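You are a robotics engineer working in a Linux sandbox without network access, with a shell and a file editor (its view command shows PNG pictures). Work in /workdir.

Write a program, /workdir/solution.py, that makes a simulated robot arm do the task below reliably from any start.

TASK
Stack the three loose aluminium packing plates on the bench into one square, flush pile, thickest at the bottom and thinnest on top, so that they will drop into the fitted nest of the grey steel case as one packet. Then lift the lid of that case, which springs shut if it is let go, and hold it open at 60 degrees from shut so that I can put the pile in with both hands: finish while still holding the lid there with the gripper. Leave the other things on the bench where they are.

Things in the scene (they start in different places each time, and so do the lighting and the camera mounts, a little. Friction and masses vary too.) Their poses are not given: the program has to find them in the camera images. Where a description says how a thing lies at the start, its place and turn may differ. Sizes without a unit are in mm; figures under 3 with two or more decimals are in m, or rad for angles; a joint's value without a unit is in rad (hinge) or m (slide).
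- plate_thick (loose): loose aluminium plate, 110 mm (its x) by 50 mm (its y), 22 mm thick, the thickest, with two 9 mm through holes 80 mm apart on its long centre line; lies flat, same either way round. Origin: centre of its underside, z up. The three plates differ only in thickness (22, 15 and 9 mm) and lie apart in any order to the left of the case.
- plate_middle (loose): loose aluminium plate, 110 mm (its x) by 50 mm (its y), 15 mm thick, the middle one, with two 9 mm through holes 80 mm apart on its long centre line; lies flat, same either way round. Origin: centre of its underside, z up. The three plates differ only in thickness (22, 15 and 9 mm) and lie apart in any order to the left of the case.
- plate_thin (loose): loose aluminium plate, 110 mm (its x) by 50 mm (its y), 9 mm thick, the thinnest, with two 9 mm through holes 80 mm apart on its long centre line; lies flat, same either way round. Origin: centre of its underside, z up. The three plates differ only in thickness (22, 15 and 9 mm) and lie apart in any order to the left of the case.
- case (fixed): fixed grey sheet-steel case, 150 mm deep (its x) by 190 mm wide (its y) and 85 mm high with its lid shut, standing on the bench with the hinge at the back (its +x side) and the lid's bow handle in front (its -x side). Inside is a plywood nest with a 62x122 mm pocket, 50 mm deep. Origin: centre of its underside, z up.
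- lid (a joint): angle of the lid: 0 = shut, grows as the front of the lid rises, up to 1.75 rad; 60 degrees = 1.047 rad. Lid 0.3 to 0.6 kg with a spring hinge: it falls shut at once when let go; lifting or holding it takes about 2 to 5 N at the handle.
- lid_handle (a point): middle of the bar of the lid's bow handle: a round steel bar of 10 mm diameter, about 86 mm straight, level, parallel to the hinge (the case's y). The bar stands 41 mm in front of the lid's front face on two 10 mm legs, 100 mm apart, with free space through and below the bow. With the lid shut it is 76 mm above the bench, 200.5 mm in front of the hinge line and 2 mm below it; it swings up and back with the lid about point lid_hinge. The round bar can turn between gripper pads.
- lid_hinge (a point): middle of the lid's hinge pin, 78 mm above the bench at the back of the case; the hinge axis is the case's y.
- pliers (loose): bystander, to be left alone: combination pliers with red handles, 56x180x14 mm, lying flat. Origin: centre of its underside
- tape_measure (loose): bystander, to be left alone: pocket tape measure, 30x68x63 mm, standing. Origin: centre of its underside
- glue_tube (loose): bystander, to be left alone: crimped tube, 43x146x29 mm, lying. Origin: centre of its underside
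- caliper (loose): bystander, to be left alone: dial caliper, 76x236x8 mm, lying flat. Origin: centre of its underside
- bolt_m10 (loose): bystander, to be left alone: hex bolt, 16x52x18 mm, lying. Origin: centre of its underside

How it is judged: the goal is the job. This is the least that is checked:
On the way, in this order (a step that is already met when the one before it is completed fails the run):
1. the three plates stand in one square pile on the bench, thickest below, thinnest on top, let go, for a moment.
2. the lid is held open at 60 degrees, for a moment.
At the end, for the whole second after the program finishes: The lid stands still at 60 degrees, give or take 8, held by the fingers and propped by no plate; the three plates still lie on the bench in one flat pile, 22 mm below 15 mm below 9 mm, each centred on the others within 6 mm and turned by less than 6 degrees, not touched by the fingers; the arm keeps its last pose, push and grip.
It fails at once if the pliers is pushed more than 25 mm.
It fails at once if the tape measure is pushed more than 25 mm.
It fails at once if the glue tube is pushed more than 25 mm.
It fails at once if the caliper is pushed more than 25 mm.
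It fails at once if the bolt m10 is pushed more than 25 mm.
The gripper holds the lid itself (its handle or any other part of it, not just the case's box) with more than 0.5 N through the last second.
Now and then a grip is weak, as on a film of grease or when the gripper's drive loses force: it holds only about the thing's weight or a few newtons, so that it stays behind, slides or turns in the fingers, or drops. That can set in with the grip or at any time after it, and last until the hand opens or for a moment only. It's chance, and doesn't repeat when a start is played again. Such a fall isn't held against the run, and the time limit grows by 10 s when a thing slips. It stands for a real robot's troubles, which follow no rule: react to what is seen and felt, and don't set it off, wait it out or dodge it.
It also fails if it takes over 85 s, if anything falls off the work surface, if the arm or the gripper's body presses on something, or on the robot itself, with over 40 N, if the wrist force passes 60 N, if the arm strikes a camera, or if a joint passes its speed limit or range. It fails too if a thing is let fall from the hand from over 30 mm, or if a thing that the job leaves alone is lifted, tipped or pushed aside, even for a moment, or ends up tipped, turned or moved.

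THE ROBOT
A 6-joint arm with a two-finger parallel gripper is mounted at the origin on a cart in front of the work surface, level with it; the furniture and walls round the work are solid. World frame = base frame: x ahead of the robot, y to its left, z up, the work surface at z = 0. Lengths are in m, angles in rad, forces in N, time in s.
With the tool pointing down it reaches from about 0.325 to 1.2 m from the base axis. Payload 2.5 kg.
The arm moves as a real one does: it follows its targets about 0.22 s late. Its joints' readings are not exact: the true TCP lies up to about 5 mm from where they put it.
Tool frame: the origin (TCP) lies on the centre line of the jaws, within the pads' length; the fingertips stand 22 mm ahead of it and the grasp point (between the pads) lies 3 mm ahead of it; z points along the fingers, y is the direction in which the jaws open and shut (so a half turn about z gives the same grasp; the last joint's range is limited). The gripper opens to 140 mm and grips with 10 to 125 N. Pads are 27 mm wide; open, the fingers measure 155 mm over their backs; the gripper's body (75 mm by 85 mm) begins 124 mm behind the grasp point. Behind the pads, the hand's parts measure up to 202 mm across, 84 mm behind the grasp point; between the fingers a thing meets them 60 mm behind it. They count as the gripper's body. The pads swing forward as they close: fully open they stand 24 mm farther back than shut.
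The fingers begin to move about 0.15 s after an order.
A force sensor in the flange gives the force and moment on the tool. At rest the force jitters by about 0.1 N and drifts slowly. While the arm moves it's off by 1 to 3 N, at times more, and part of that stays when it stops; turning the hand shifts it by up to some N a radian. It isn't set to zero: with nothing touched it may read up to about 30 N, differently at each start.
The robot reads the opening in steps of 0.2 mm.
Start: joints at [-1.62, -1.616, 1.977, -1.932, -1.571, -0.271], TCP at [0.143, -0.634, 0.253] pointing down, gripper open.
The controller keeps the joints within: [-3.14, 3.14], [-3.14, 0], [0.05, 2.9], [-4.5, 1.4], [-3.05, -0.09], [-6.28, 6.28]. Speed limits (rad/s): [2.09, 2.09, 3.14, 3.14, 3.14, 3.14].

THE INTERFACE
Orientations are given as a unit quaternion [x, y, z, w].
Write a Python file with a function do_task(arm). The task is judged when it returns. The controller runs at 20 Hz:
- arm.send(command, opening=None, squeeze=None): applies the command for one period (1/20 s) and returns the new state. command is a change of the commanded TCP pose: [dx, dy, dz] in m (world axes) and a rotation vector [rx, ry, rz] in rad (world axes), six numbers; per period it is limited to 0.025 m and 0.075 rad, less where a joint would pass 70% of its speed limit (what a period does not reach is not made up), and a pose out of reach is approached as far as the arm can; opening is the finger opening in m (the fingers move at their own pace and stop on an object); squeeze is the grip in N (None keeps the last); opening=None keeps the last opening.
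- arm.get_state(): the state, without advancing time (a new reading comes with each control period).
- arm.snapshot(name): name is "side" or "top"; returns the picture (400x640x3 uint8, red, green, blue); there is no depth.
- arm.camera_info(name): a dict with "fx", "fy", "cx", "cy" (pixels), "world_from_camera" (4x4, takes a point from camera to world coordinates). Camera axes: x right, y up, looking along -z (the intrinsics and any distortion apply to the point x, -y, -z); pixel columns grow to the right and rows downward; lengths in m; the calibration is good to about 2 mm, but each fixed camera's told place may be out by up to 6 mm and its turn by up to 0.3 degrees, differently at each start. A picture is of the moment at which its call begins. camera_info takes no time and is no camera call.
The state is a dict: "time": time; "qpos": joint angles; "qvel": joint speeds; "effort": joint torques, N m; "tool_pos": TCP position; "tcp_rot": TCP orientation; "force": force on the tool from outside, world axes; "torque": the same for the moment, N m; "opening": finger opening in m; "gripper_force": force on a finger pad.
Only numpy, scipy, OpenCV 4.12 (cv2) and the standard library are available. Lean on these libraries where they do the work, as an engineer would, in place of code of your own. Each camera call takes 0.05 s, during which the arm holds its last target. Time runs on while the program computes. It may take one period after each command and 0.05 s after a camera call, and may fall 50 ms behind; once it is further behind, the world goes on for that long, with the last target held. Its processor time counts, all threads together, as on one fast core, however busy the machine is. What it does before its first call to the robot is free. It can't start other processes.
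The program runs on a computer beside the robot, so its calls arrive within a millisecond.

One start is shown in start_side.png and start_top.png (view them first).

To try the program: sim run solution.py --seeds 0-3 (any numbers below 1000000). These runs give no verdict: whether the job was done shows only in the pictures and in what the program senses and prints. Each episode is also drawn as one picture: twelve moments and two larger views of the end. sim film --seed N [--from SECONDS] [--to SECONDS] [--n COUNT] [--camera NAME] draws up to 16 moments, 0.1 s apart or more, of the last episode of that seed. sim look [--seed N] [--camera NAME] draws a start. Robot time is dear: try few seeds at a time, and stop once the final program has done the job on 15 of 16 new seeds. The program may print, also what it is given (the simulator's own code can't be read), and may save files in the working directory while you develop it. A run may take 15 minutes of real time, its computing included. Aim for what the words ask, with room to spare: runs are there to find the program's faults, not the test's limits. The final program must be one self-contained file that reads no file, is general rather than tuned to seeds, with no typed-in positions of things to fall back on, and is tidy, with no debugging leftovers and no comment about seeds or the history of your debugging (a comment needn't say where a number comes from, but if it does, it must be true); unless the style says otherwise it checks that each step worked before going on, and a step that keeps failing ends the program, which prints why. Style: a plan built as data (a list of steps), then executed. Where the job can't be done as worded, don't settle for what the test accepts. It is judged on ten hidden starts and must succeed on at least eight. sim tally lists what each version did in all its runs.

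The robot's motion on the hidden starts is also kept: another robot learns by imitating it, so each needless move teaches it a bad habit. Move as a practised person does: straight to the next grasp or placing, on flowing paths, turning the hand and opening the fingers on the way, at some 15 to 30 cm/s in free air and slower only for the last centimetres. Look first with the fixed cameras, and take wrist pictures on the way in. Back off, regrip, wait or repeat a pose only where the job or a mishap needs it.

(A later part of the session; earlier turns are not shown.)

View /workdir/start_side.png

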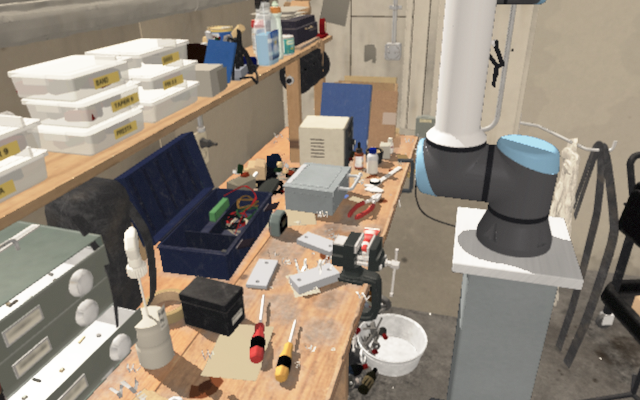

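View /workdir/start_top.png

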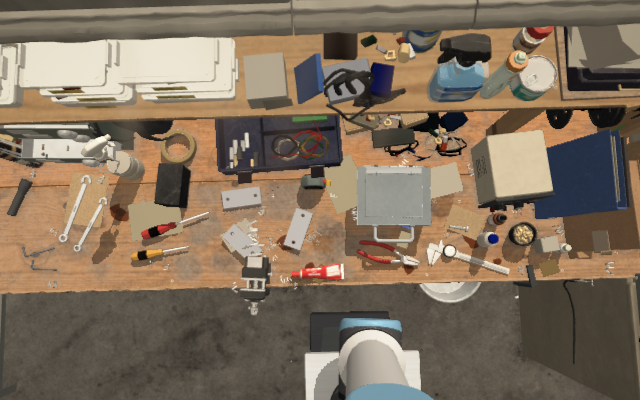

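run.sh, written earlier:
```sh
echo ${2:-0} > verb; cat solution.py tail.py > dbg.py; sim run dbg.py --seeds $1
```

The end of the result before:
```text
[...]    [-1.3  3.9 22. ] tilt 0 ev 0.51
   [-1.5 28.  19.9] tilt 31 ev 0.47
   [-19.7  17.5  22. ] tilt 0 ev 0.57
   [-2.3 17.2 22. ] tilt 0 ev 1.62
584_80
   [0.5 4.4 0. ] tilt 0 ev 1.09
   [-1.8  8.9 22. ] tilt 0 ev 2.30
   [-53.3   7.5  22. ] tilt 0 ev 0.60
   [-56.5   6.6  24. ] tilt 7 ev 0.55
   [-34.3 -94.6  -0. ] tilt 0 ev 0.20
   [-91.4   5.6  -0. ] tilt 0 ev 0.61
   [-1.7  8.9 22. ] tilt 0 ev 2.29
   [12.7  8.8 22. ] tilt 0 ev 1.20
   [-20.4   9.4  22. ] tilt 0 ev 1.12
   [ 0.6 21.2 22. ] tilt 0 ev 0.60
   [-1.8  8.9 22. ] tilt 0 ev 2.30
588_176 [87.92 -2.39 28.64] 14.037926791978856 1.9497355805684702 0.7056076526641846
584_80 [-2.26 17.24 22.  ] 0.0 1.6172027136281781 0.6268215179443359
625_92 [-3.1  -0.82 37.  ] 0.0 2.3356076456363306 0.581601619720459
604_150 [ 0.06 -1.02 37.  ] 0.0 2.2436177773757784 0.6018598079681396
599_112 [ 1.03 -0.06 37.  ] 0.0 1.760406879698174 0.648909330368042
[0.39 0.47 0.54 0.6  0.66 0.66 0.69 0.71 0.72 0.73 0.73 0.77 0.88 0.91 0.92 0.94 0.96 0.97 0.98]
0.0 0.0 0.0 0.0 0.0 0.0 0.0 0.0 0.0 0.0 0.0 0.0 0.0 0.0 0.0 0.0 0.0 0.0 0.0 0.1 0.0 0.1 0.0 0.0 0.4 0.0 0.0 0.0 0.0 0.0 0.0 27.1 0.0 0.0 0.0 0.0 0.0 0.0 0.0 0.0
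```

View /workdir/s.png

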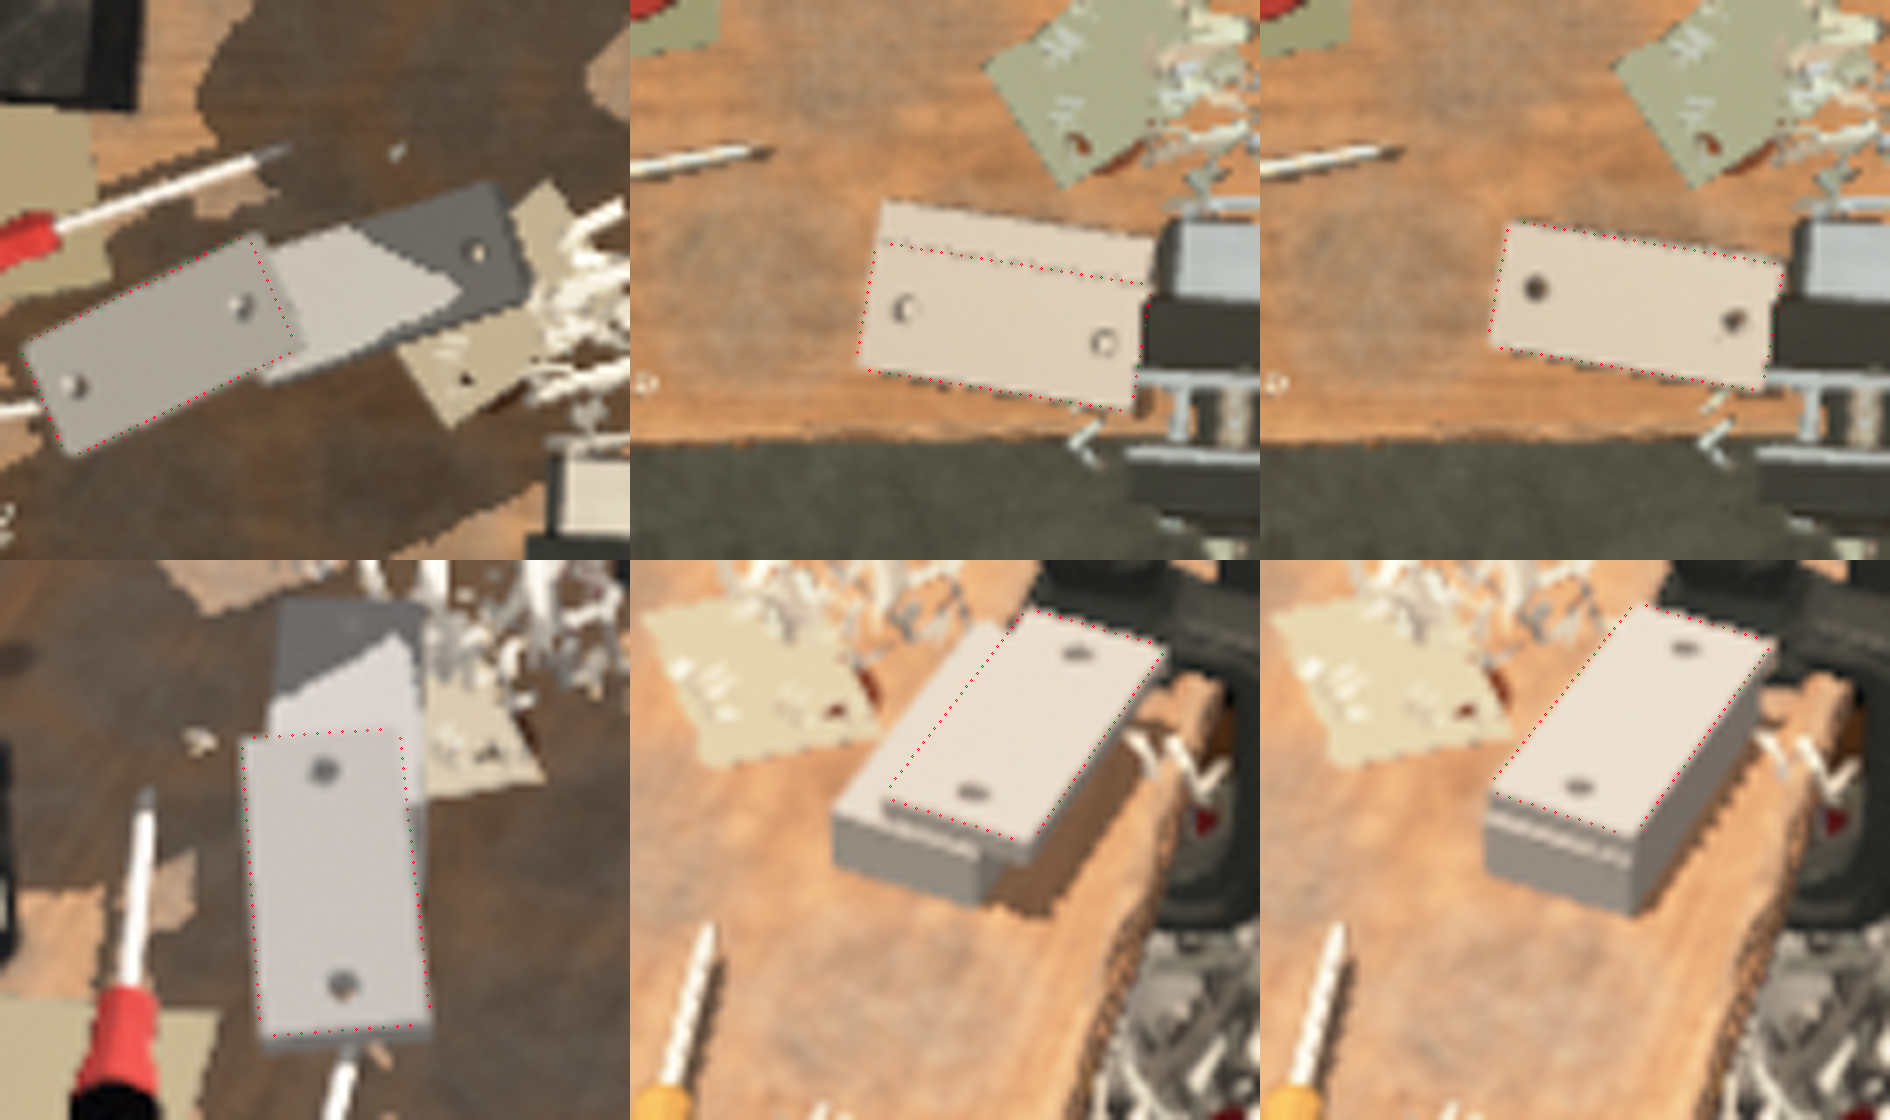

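```bash
cd /workdir && wc -l solution.py && cat -n solution.py | sed -n 1,520p
```

```bash
cd /workdir && cat -n solution.py | sed -n 520,900p
```

```bash
cd /workdir && cat -n solution.py | sed -n 900,1400p; cat tail.py inj.py run.sh t4.py lib.py
```

```text
1209 solution.py
     1	"""Stack three packing plates into a flush pile, then hold the lid of the case open at 60 degrees.
     2	
     3	The plates and the case are found by fitting their edges in both fixed cameras. A carried plate is
     4	followed in the side camera, which takes the error between cameras and arm out of the placing.
     5	The job is a list of steps (make_plan). Every step checks its own result; after a mishap the robot
     6	looks again and plans what is left.
     7	"""
     8	from collections import Counter, deque
     9	from dataclasses import dataclass, replace
    10	from functools import cached_property
    11	from itertools import permutations, product
    12	from typing import Callable
    13	
    14	import cv2
    15	import numpy as np
    16	from scipy import ndimage
    17	from scipy.optimize import least_squares, linprog
    18	from scipy.spatial.transform import Rotation
    19	
    20	cv2.setNumThreads(1)
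    21	
    22	# The things
    23	PLATE_LENGTH, PLATE_WIDTH = 0.110, 0.050
    24	HOLE_SPACING = 0.080
    25	THICKNESS = {"thick": 0.022, "middle": 0.015, "thin": 0.009}
    26	LID_DEPTH, LID_WIDTH, LID_TOP = 0.159, 0.198, 0.085
    27	BAR = np.array([-0.119, 0.0, 0.076])        # middle of the handle's bar, in the case's frame
    28	HINGE = BAR + [0.2005, 0.0, 0.002]
    29	BAR_RADIUS = 0.005
    30	BAR_LIT_RADIUS = 0.004                      # half the width of the bar's bright part in a picture
    31	LID_ANGLE = np.radians(60)
    32	ROD_LENGTH = 0.11                           # of a screwdriver's blade
    33	BENCH = ((0.32, 0.76), (-0.40, 0.70))       # x and y range that is searched
    34	SAFE_X = 0.42                               # plates are not put nearer to the robot than this
    35	FLUSH_SHIFT, FLUSH_TURN = 0.0035, np.radians(3.5)
    36	
    37	# The robot
    38	PERIOD = 0.05
    39	TRAVEL_SPEED, CARRY_SPEED, RISE_SPEED = 0.28, 0.22, 0.18
    40	LID_SPEED, SLIDE_SPEED, TOUCH_SPEED = 0.12, 0.10, 0.007
    41	TURN_SPEED = 1.1
    42	CRUISE_HEIGHT = 0.110                       # of the TCP: takes a plate well over the tape measure
    43	INNER_REACH = 0.46                          # long moves keep this far from the base axis
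    44	PAD_WIDTH = 0.027
    45	RELEASE_OPENING, BAR_OPENING = 0.060, 0.034
    46	USUAL_OFFSET = np.array([0.0035, 0.0, 0.0])  # typical offset from the arm's readings to the cameras' world
    47	PLATE_SQUEEZE, BAR_SQUEEZE, LIGHT_SQUEEZE = 30.0, 20.0, 10.0
    48	TOUCH_FORCE, BUMP_FORCE = 4.5, 9.0
    49	HOLD_LEAN = np.radians(27)                  # final lean of the hand: clear of the shelf, a pad under the load
    50	MAX_TRIES = 4
    51	
    52	UP = np.array([0.0, 0.0, 1.0])
    53	FLIP = np.diag([1.0, -1.0, -1.0])           # between a plate's axes and those of the hand that holds it
    54	
    55	
    56	class Failure(Exception):
    57	    """The job cannot go on."""
    58	
    59	
    60	class Mishap(Exception):
    61	    """A step did not work."""
    62	
    63	
    64	def rotation(vector):
    65	    return cv2.Rodrigues(np.asarray(vector, float))[0]
    66	
    67	
    68	def rotation_vector(matrix):
    69	    return Rotation.from_matrix(matrix).as_rotvec()
    70	
    71	
    72	def unit(v):
    73	    return v / np.maximum(np.linalg.norm(v, axis=-1, keepdims=True), 1e-12)
    74	
    75	
    76	def level(v):
    77	    return v * [1.0, 1.0, 0.0]
    78	
    79	
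    80	def morph(mask, operation, size):
    81	    return cv2.morphologyEx(mask, operation, cv2.getStructuringElement(cv2.MORPH_ELLIPSE, (size, size)))
    82	
    83	
    84	def softened(residuals, scale):
    85	    """Residuals whose squares follow the Cauchy loss, so that stray edges count little."""
    86	    return np.sign(residuals) * scale * np.sqrt(np.log1p((residuals / scale) ** 2))
    87	
    88	
    89	# ---------------------------------------------------------------- cameras and edge fitting
    90	
    91	BRIGHT, GREY = 0, 1     # picture channels in which metal stands out from the wooden bench
    92	
    93	
    94	@dataclass
    95	class Camera:
    96	    focal: np.ndarray
    97	    centre: np.ndarray
    98	    rot: np.ndarray
    99	    pos: np.ndarray
   100	
   101	    @classmethod
   102	    def from_info(cls, info):
   103	        pose = np.array(info["world_from_camera"], float)
   104	        return cls(np.array([info["fx"], -info["fy"]]), np.array([info["cx"], info["cy"]]),
   105	                   pose[:3, :3], pose[:3, 3])
   106	
   107	    def project(self, points):
   108	        p = (points - self.pos) @ self.rot
   109	        return self.centre - self.focal * p[..., :2] / p[..., 2:]
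   110	
   111	    def corrected(self, error):
   112	        return replace(self, pos=self.pos + error[:3], rot=rotation(error[3:]) @ self.rot)
   113	
   114	
   115	class View:
   116	    """One picture with its camera."""
   117	
   118	    def __init__(self, camera, picture):
   119	        self.camera, self.picture = camera, picture
   120	        red, _, blue = cv2.split(cv2.GaussianBlur(picture.astype(np.float32), (3, 3), 0.5))
   121	        self.channels = cv2.merge([blue / 100, 2 * (blue + 10) / (red + 10)])
   122	
   123	    def at(self, pixels):
   124	        return cv2.remap(self.channels, pixels.astype(np.float32), None, cv2.INTER_LINEAR,
   125	                         borderMode=cv2.BORDER_REPLICATE)
   126	
   127	    @cached_property
   128	    def spots(self):
   129	        """Near 1 on and just round small dark spots, such as the holes of a plate."""
   130	        bright = self.channels[..., BRIGHT]
   131	        depth = morph(bright, cv2.MORPH_BLACKHAT, 7) / (bright + 0.2)
   132	        return np.clip(morph(depth, cv2.MORPH_DILATE, 3) / 0.15 - 0.2, 0, 1)
   133	
   134	    def seen_at(self, points):
   135	        return self.at(self.camera.project(points))
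   136	
   137	    def sample(self, image, points):
   138	        """The values at these world points of another image that has the picture's size."""
   139	        return cv2.remap(image, self.camera.project(points).astype(np.float32), None, cv2.INTER_LINEAR)
   140	
   141	
   142	@dataclass
   143	class Box:
   144	    """A plate or the case; its origin is the centre of its underside."""
   145	    pos: np.ndarray
   146	    rot: np.ndarray
   147	    height: float
   148	    size: tuple = (PLATE_LENGTH, PLATE_WIDTH)
   149	    has_bow: bool = False
   150	    shows_foot: bool = True
   151	
   152	    @property
   153	    def top(self):
   154	        return self.pos + self.height * self.rot[:, 2]
   155	
   156	    def to_world(self, points):
   157	        return points @ self.rot.T + self.pos
   158	
   159	    def to_local(self, points):
   160	        return (points - self.pos) @ self.rot
   161	
   162	    def moved(self, step):
   163	        """step is x, y, yaw and, if it goes on, z, roll, pitch, all in world axes."""
   164	        x, y, yaw, z, roll, pitch = np.r_[step, np.zeros(6 - len(step))]
   165	        return replace(self, pos=self.pos + [x, y, z], rot=rotation([roll, pitch, yaw]) @ self.rot)
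   166	
   167	    def face(self, margin=0.005):
   168	        """A grid of world points on the top face."""
   169	        x, y = np.meshgrid(*(np.arange(margin - s / 2, s / 2 - margin + 1e-6, 0.005) for s in self.size))
   170	        return self.to_world(np.dstack([x, y, np.full_like(x, self.height)]))
   171	
   172	    def holes(self):
   173	        return self.to_world(np.array([[[x * HOLE_SPACING / 2, 0.0, self.height] for x in (-1, 1)]]))
   174	
   175	    def rim(self):
   176	        """World points round the edge of the top face."""
   177	        edges = replace(self, has_bow=False).edges(self.to_world(10 * UP))
   178	        corners = [[x * self.size[0] / 2, y * self.size[1] / 2, self.height] for x in (-1, 1) for y in (-1, 1)]
   179	        return self.to_world(np.vstack([edges[1::2, :3], corners]))
   180	
   181	    def distance(self, points):
   182	        half = np.r_[self.size, self.height] / 2
   183	        return np.linalg.norm(np.maximum(np.abs(self.to_local(points) - half * UP) - half, 0), axis=-1)
   184	
   185	    def edges(self, eye):
   186	        """Rows of point, tangent, outward direction and channel along the edges seen from eye."""
   187	        eye, rows = self.to_local(eye), []
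   188	
   189	        def add(middle, tangent, length, outward, channel):
   190	            steps = np.arange(0.004 - length / 2, length / 2 - 0.003, 0.004)[:, None]
   191	            rest = np.tile(np.r_[tangent, outward, channel], (len(steps), 1))
   192	            rows.append(np.hstack([middle + steps * tangent, rest]))
   193	
   194	        for axis in (0, 1):
   195	            for sign in (-1, 1):
   196	                outward, tangent = sign * np.eye(3)[axis], np.eye(3)[1 - axis]
   197	                foot, length = outward * self.size[axis] / 2, self.size[1 - axis]
   198	                add(foot + self.height * UP, tangent, length, outward, BRIGHT)
   199	                facing = unit(eye - foot) @ outward
   200	                if facing > 0.3 and self.shows_foot:
   201	                    add(foot, tangent, length, outward, GREY)
   202	                elif facing < -0.3 and not self.has_bow:
   203	                    add(foot + self.height * UP, tangent, length, outward, GREY)
   204	        if self.has_bow:
   205	            rods = [(BAR, 1, 0.080), (BAR + [0.022, 0.05, 0], 0, 0.030), (BAR + [0.022, -0.05, 0], 0, 0.030)]
   206	            for middle, axis, length in rods:
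   207	                tangent = np.eye(3)[axis]
   208	                across = unit(np.cross(tangent, eye - middle))
   209	                for outward in (across, -across):
   210	                    add(middle + BAR_LIT_RADIUS * outward, tangent, length, outward, BRIGHT)
   211	        return np.vstack(rows)
   212	
   213	
   214	@dataclass
   215	class Matches:
   216	    """Edge points of a box, in its own frame, and the lines in a picture on which they were found."""
   217	    points: np.ndarray
   218	    normals: np.ndarray
   219	    offsets: np.ndarray
   220	    sought: int
   221	
   222	    def residuals(self, camera, box):
   223	        return np.sum(camera.project(box.to_world(self.points)) * self.normals, 1) - self.offsets
   224	
   225	    def support(self, camera, box):
   226	        return np.sum(np.exp(-0.5 * (self.residuals(camera, box) / 0.5) ** 2)) / self.sought
   227	
   228	
   229	def match_edges(view, box, reach, edges=None):
   230	    """Looks for each edge point of the box up to reach pixels to either side of where it should be."""
   231	    if edges is None:
   232	        edges = box.edges(view.camera.pos)
   233	    points = edges[:, :3]
   234	    pixels, along, out = (view.camera.project(box.to_world(p)) for p in
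   235	                          (points, points + 1e-3 * edges[:, 3:6], points + 1e-3 * edges[:, 6:9]))
   236	    normals = unit((along - pixels)[:, ::-1] * [1, -1])
   237	    normals *= np.sign(np.sum(normals * (out - pixels), 1))[:, None]
   238	    pitch = 0.25
   239	    steps = np.arange(-reach - 1, reach + 1.01, pitch)
   240	    rows = np.arange(len(points))
   241	    profile = view.at(pixels[:, None] + steps[:, None] * normals[:, None])[rows, :, edges[:, 9].astype(int)]
   242	    fall, steps = profile[:, :-6] - profile[:, 6:], steps[3:-3]
   243	    best = np.argmax(fall[:, 1:-1] * np.exp(-0.5 * (steps[1:-1] / (1.5 * reach)) ** 2), 1) + 1
   244	    before, peak, after = (fall[rows, best + k] for k in (-1, 0, 1))
   245	    found = (peak > 0.14) & (peak >= np.maximum(before, after) - 0.01)
   246	    vertex = 0.5 * (after - before) / np.maximum(2 * peak - before - after, 1e-6)
   247	    offsets = np.sum(pixels * normals, 1) + steps[best] + pitch * np.clip(vertex, -1, 1)
   248	    return Matches(points[found], normals[found], offsets[found], len(points))
   249	
   250	
   251	def support(view, box):
   252	    """The share of the box's edges that the picture shows where they should be."""
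   253	    return match_edges(view, box, 1.5).support(view.camera, box)
   254	
   255	
   256	def fit_box(views, box, reaches=(3.0, 1.5), freedom=3):
   257	    """Moves the box (see Box.moved) until its edges lie on those in the pictures."""
   258	    spread = np.array([0.01, 0.01, 0.2, 0.003, 0.1, 0.1])[:freedom]
   259	    for reach in reaches:
   260	        matches = [match_edges(view, box, reach) for view in views]
   261	
   262	        def residuals(x):
   263	            moved = box.moved(x * spread)
   264	            found = np.concatenate([m.residuals(v.camera, moved) for m, v in zip(matches, views)])
   265	            return np.r_[softened(found, reach / 4), x]
   266	
   267	        box = box.moved(least_squares(residuals, np.zeros(freedom), max_nfev=5).x * spread)
   268	    return box
   269	
   270	
   271	def fit_nearby(view, box, span):
   272	    """Fits a box that may be up to span away from where it is thought to be."""
   273	    edges = box.edges(view.camera.pos)
   274	    edges = edges[edges[:, 9] == BRIGHT]
   275	    steps = np.arange(-span, span + 1e-6, 0.002)
   276	    shifts = np.array([[x, y, 0.0] for x in steps for y in steps])
   277	    inner, outer = (view.seen_at(box.to_world(edges[:, :3] + d * edges[:, 6:9]) + shifts[:, None])
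   278	                    for d in (-0.003, 0.003))
   279	    shift = shifts[np.argmax(np.clip((inner - outer)[..., BRIGHT], -0.2, 0.5).sum(1))]
   280	    return fit_box([view], box.moved(shift))
   281	
   282	
   283	def adjust_cameras(views, boxes, seen):
   284	    """Corrects the views' cameras until both pictures agree, and returns the boxes as they then lie.
   285	
   286	    seen[i][k] is box k as it fits view i alone.
   287	    """
   288	    matches = [[match_edges(view, box, 1.5) for box in row] for view, row in zip(views, seen)]
   289	    spread = np.r_[np.tile([0.003] * 3 + [0.0025] * 3, 2), np.tile([0.003, 0.003, 0.03], len(boxes))]
   290	
   291	    def unpack(x):
   292	        x = x * spread
   293	        return ([v.camera.corrected(e) for v, e in zip(views, x[:12].reshape(2, 6))],
   294	                [b.moved(step) for b, step in zip(boxes, x[12:].reshape(-1, 3))])
   295	
   296	    def residuals(x):
   297	        cameras, moved = unpack(x)
   298	        found = [m.residuals(c, b) for c, row in zip(cameras, matches) for m, b in zip(row, moved)]
   299	        return np.r_[softened(np.concatenate(found), 1.0), 2 * x[:12]]
   300	
   301	    cameras, boxes = unpack(least_squares(residuals, np.zeros(len(spread)), max_nfev=7).x)
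   302	    for view, camera in zip(views, cameras):
   303	        view.camera = camera
   304	    return boxes
   305	
   306	
   307	# ---------------------------------------------------------------- finding things on the bench
   308	
   309	def bench_grid(cell, height):
   310	    x, y = np.meshgrid(np.arange(*BENCH[0], cell), np.arange(*BENCH[1], cell), indexing="ij")
   311	    return np.dstack([x, y, np.full_like(x, height)])
   312	
   313	
   314	def warmth(channels):
   315	    """1 for wood or red, 0 for anything grey."""
   316	    return np.clip((1.45 - channels[..., GREY]) / 0.2, 0, 1)
   317	
   318	
   319	def metal_look(channels):
   320	    """Over a picture of the bench: 0.5 for bright grey, 0 for dark grey, -0.7 for wood or red."""
   321	    warm = warmth(channels)
   322	    brighter = channels[..., BRIGHT] / np.median(channels[warm > 0.5, BRIGHT])
   323	    return 0.5 * (1 - warm) * np.clip((brighter - 1.2) / 0.4, 0, 1) - 0.7 * warm
   324	
   325	
   326	def search(views, shape, yaws, cell, count, allowed=None, exact_height=False):
   327	    """The best places for a box: its outline on edges, metal inside it and, for a plate, its holes on spots.
   328	
   329	    Edges and spots are taken from the first view, or from all if the shape's height is exact.
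   330	    """
   331	    grid = bench_grid(cell, shape.height)
   332	    sharp = views if exact_height else views[:1]
   333	    slopes = np.array([np.gradient(cv2.GaussianBlur(v.seen_at(grid)[..., BRIGHT], (0, 0), 0.8)) for v in sharp])
   334	    slope = np.mean(slopes / (np.linalg.norm(slopes, axis=1, keepdims=True) + 0.08), 0)
   335	    metal = np.mean([metal_look(view.seen_at(grid)) for view in views], 0)
   336	    spots = np.mean([view.sample(view.spots, grid) for view in sharp], 0)
   337	    edges = shape.edges(10 * UP)
   338	    radius = int(np.linalg.norm(edges[:, :2], axis=1).max() / cell) + 1
   339	    scores = []
   340	    for yaw in yaws:
   341	        turned = shape.moved([0, 0, yaw])
   342	        rim, face = (tuple(np.rint(p.reshape(-1, 3)[:, :2].T / cell).astype(int) + radius)
   343	                     for p in (turned.to_world(edges[:, :3]), turned.face()))
   344	        kernel = np.zeros((2 * radius + 1, 2 * radius + 1, 3), np.float32)
   345	        np.add.at(kernel, rim, -level(edges[:, 6:9] @ turned.rot.T) / len(edges))
   346	        np.add.at(kernel, face, UP / len(face[0]))
   347	        score = sum(cv2.filter2D(layer, -1, k) for layer, k in zip((*slope, metal), cv2.split(kernel)))
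   348	        if not shape.has_bow:
   349	            score += 0.25 * np.minimum(*(np.roll(spots, np.rint(hole[:2] / cell).astype(int), (0, 1))
   350	                                         for hole in turned.holes()[0]))
   351	        scores.append(score)
   352	    best, best_yaw = np.max(scores, 0), yaws[np.argmax(scores, 0)]
   353	    if allowed is not None:
   354	        best[~allowed(grid)] = -9
   355	    found = []
   356	    for _ in range(count):
   357	        i, j = np.unravel_index(np.argmax(best), best.shape)
   358	        found.append(shape.moved([*grid[i, j, :2], best_yaw[i, j]]))
   359	        certain = best[i, j] > 0.8 and not exact_height
   360	        best[(np.abs(found[-1].to_local(grid)[..., :2]) < (0.045 if certain else 0.015)).all(-1)] = -9
   361	    return found
   362	
   363	
   364	def plate_candidates(views, case, height, count, exact_height=False):
   365	    """Places left of the case that look like a plate with its top at this height."""
   366	    def left_of_case(grid):
   367	        return case.to_local(grid)[..., 1] > LID_WIDTH / 2 + 0.02
   368	
   369	    shape = Box(np.zeros(3), np.eye(3), height)
   370	    return search(views, shape, np.radians(np.arange(0, 180, 6)), 0.003, count, left_of_case, exact_height)
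   371	
   372	
   373	def at_height(box, camera, bottom, height):
   374	    """The box with another underside and thickness, its top face staying on the same line of sight."""
   375	    ray = box.top - camera.pos
   376	    top = camera.pos + ray * (bottom + height - camera.pos[2]) / ray[2]
   377	    return replace(box, pos=top - height * UP, height=height)
   378	
   379	
   380	def likeness(view, box, colour):
   381	    """How much the picture shows a plate of this colour there: up to 1 for its edges, 0.5 for its face."""
   382	    face = view.seen_at(box.face())
   383	    same = np.exp(-0.5 * np.sum(((face - colour) / [0.12 * colour[BRIGHT], 0.08]) ** 2, -1))
   384	    return support(view, box) + 0.5 * same.mean() - warmth(face).mean()
   385	
   386	
   387	def face_colour(view, box):
   388	    return np.median(view.seen_at(box.face()), (0, 1))
   389	
   390	
   391	def survey(views):
   392	    """Finds the case and the three plates (by name), and corrects the views' cameras."""
   393	    top, side = views
   394	    lid = Box(np.zeros(3), np.eye(3), LID_TOP, (LID_DEPTH, LID_WIDTH), has_bow=True, shows_foot=False)
   395	    case = fit_box([top], search([top], lid, np.radians(np.arange(-60, 61, 4)), 0.004, 1)[0], (3.0, 2.0, 1.5))
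   396	    case, = adjust_cameras(views, [case], [[case], [fit_nearby(side, case, 0.024)]])
   397	    if support(top, case) < 0.4:
   398	        raise Failure("the case is not to be seen")
   399	
   400	    candidates = [fit_box([top], box) for box in plate_candidates(views, case, THICKNESS["middle"], 10)]
   401	    colours = [face_colour(view, candidates[0]) for view in views]
   402	    trials = {}
   403	    for k, candidate in enumerate(candidates):
   404	        for name, thickness in THICKNESS.items():
   405	            box = at_height(candidate, top.camera, 0.0, thickness)
   406	            in_side = fit_box([side], box)
   407	            mismatch = min(np.linalg.norm(in_side.pos - box.pos) / 0.004, 3)
   408	            score = likeness(top, box, colours[0]) + likeness(side, in_side, colours[1]) - 0.02 * mismatch ** 2
   409	            trials[k, name] = score, box, in_side
   410	
   411	    def total(choice):
   412	        centres = np.array([candidates[k].pos for k in choice])
   413	        apart = np.linalg.norm(centres - np.roll(centres, 1, 0), axis=1).min() > PLATE_WIDTH
   414	        return apart * sum(trials[key][0] for key in zip(choice, THICKNESS))
   415	
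   416	    choice = max(permutations(range(len(candidates)), 3), key=total)
   417	    scores, in_top, in_side = zip(*(trials[key] for key in zip(choice, THICKNESS)))
   418	    if min(scores) < 0.7:
   419	        raise Failure("fewer than three plates are to be seen")
   420	    boxes = adjust_cameras(views, [case, *in_top], [[case, *in_top], [case, *in_side]])
   421	    case, *plates = [fit_box(views, box, (1.5,)) for box in boxes]
   422	    return case, dict(zip(THICKNESS, plates))
   423	
   424	
   425	def is_flush(upper, lower):
   426	    skew = np.arccos(min(abs(upper.rot[:, 0] @ lower.rot[:, 0]), 1.0))
   427	    return np.linalg.norm(upper.pos - lower.top) < FLUSH_SHIFT and skew < FLUSH_TURN
   428	
   429	
   430	def covered_share(lower, upper):
   431	    """The share of a plate's top face that has the other plate above it."""
   432	    inside = np.abs(upper.to_local(lower.face(0.001))[..., :2]) < np.array(upper.size) / 2
   433	    return inside.all(-1).mean() * (upper.top[2] > lower.top[2] + 0.004)
   434	
   435	
   436	def settled(box, camera, others):
   437	    """The plate as it would rest on the bench and the other plates, its top face staying where camera sees it."""
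   438	    points = box.face(0.0).reshape(-1, 3)
   439	    floor = np.max([np.where(other.distance(level(points) + other.top[2] * UP) < 1e-4, other.top[2], 0.0)
   440	                    for other in others], 0)
   441	    plane = np.c_[np.ones(len(points)), (points - box.top)[:, :2]]
   442	    height, *slope = linprog([1, 0, 0], -plane, -floor, bounds=(None, None)).x
   443	    normal = unit(np.r_[-np.array(slope), 1.0])
   444	    length_axis = unit(np.r_[box.rot[:2, 0], slope @ box.rot[:2, 0]])
   445	    top = at_height(box, camera, height, box.height).top
   446	    return replace(box, pos=top - box.height * normal, rot=np.c_[length_axis, np.cross(normal, length_axis), normal],
   447	                   shows_foot=height < 0.001)
   448	
   449	
   450	def evidence(views, box):
   451	    """How well the pictures show a plate there with nothing on top of it."""
   452	    return sum(support(view, box) + 0.3 * view.sample(view.spots, box.holes()).min()
   453	               - warmth(view.seen_at(box.face())).mean() for view in views)
   454	
   455	
   456	def find_stray_plate(views, case, height, others):
   457	    """Finds a plate that may lie on the bench, on the other plates, or lean on them."""
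   458	    camera = views[0].camera
   459	    pile = max(other.top[2] for other in others)
   460	    trials = []
   461	    for candidate in (plate_candidates(views, case, height, 6)
   462	                      + plate_candidates(views, case, pile + height, 4, exact_height=True)):
   463	        flat = at_height(candidate, camera, 0.0, height)
   464	        if all(covered_share(other, flat.moved([0, 0, 0, 0.1])) < 0.1 for other in others):
   465	            trials.append(fit_box(views, flat))
   466	        resting = settled(at_height(candidate, camera, pile / 2, height), camera, others)
   467	        if resting.rot[2, 2] < 0.999:
   468	            resting = settled(fit_box(views[:1], resting), camera, others)
   469	            trials.append(fit_box(views, resting, (4.0, 3.0, 1.5), freedom=6))
   470	        elif resting.pos[2] > 0.001:
   471	            trials.append(fit_box(views, resting))
   472	    rivals = [(other, evidence(views, fit_box(views, other))) for other in others]
   473	
   474	    def score(box):
   475	        """A plate does not count where the plate that it would hide explains the pictures better."""
   476	        own = evidence(views, box)
   477	        above = box.moved([0, 0, 0, 0.1])
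   478	        return own if all(own > rival or covered_share(other, above) < 0.7 for other, rival in rivals) else 0.0
   479	
   480	    best = max(trials, key=score)
   481	    if score(best) < 0.8:
   482	        raise Failure("a plate is lost from sight")
   483	    return best
   484	
   485	
   486	# ---------------------------------------------------------------- what else stands on the bench
   487	
   488	class HeightMap:
   489	    """Things standing on the bench, as columns."""
   490	    CELL, LAYER = 0.003, 0.01
   491	
   492	    def __init__(self, heights):
   493	        def to_nearest(mask):
   494	            return np.minimum(cv2.distanceTransform((~mask).astype(np.uint8), cv2.DIST_L2, 5) * self.CELL, 1.0)
   495	
   496	        layers = [heights > z for z in np.arange(0, heights.max() + 2 * self.LAYER, self.LAYER) + 1e-4]
   497	        self.distance = np.array([to_nearest(layer) - to_nearest(~layer) for layer in layers])
   498	
   499	    def clearance(self, points):
   500	        """The level distance from each point to the nearest column at its height; negative inside one."""
   501	        index = np.rint((points - [BENCH[0][0], BENCH[1][0], self.LAYER / 2]) / [self.CELL, self.CELL, self.LAYER])
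   502	        i, j, k = np.moveaxis(np.clip(index, 0, np.roll(self.distance.shape, -1) - 1).astype(int), -1, 0)
   503	        return self.distance[k, i, j]
   504	
   505	
   506	def find_bulky_things(views, plates):
   507	    """The space that looks dark from both cameras and rises from the bench: boxes, vise, tape measure."""
   508	    ground = bench_grid(2 * HeightMap.CELL, 0.0)
   509	    layers = np.arange(0.5, 12) * HeightMap.LAYER
   510	    on_bench = ndimage.minimum_filter1d(warmth(views[0].seen_at(ground)).mean(1) > 0.15, 5)
   511	    solid = np.ones((len(layers), *ground.shape[:2]), bool) & on_bench[:, None]
   512	    for view, limit in zip(views, (0.66, 0.58)):
   513	        red = view.picture[..., 0]
   514	        wood = np.median(view.sample(red, ground)[warmth(view.seen_at(ground)) > 0.5])
   515	        not_plate = np.ones_like(red)
   516	        for plate in plates:
   517	            outline = view.camera.project(np.vstack([plate.rim(), plate.rim() - plate.height * UP]))
   518	            cv2.fillConvexPoly(not_plate, cv2.convexHull(np.rint(outline).astype(np.int32)), 0)
   519	        dark = (red < np.where(not_plate, limit, 0.25) * wood) & (warmth(view.channels) < 0.5)
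   520	        dark = morph(morph(dark.astype(np.uint8), cv2.MORPH_OPEN, 3), cv2.MORPH_CLOSE, 11)
```

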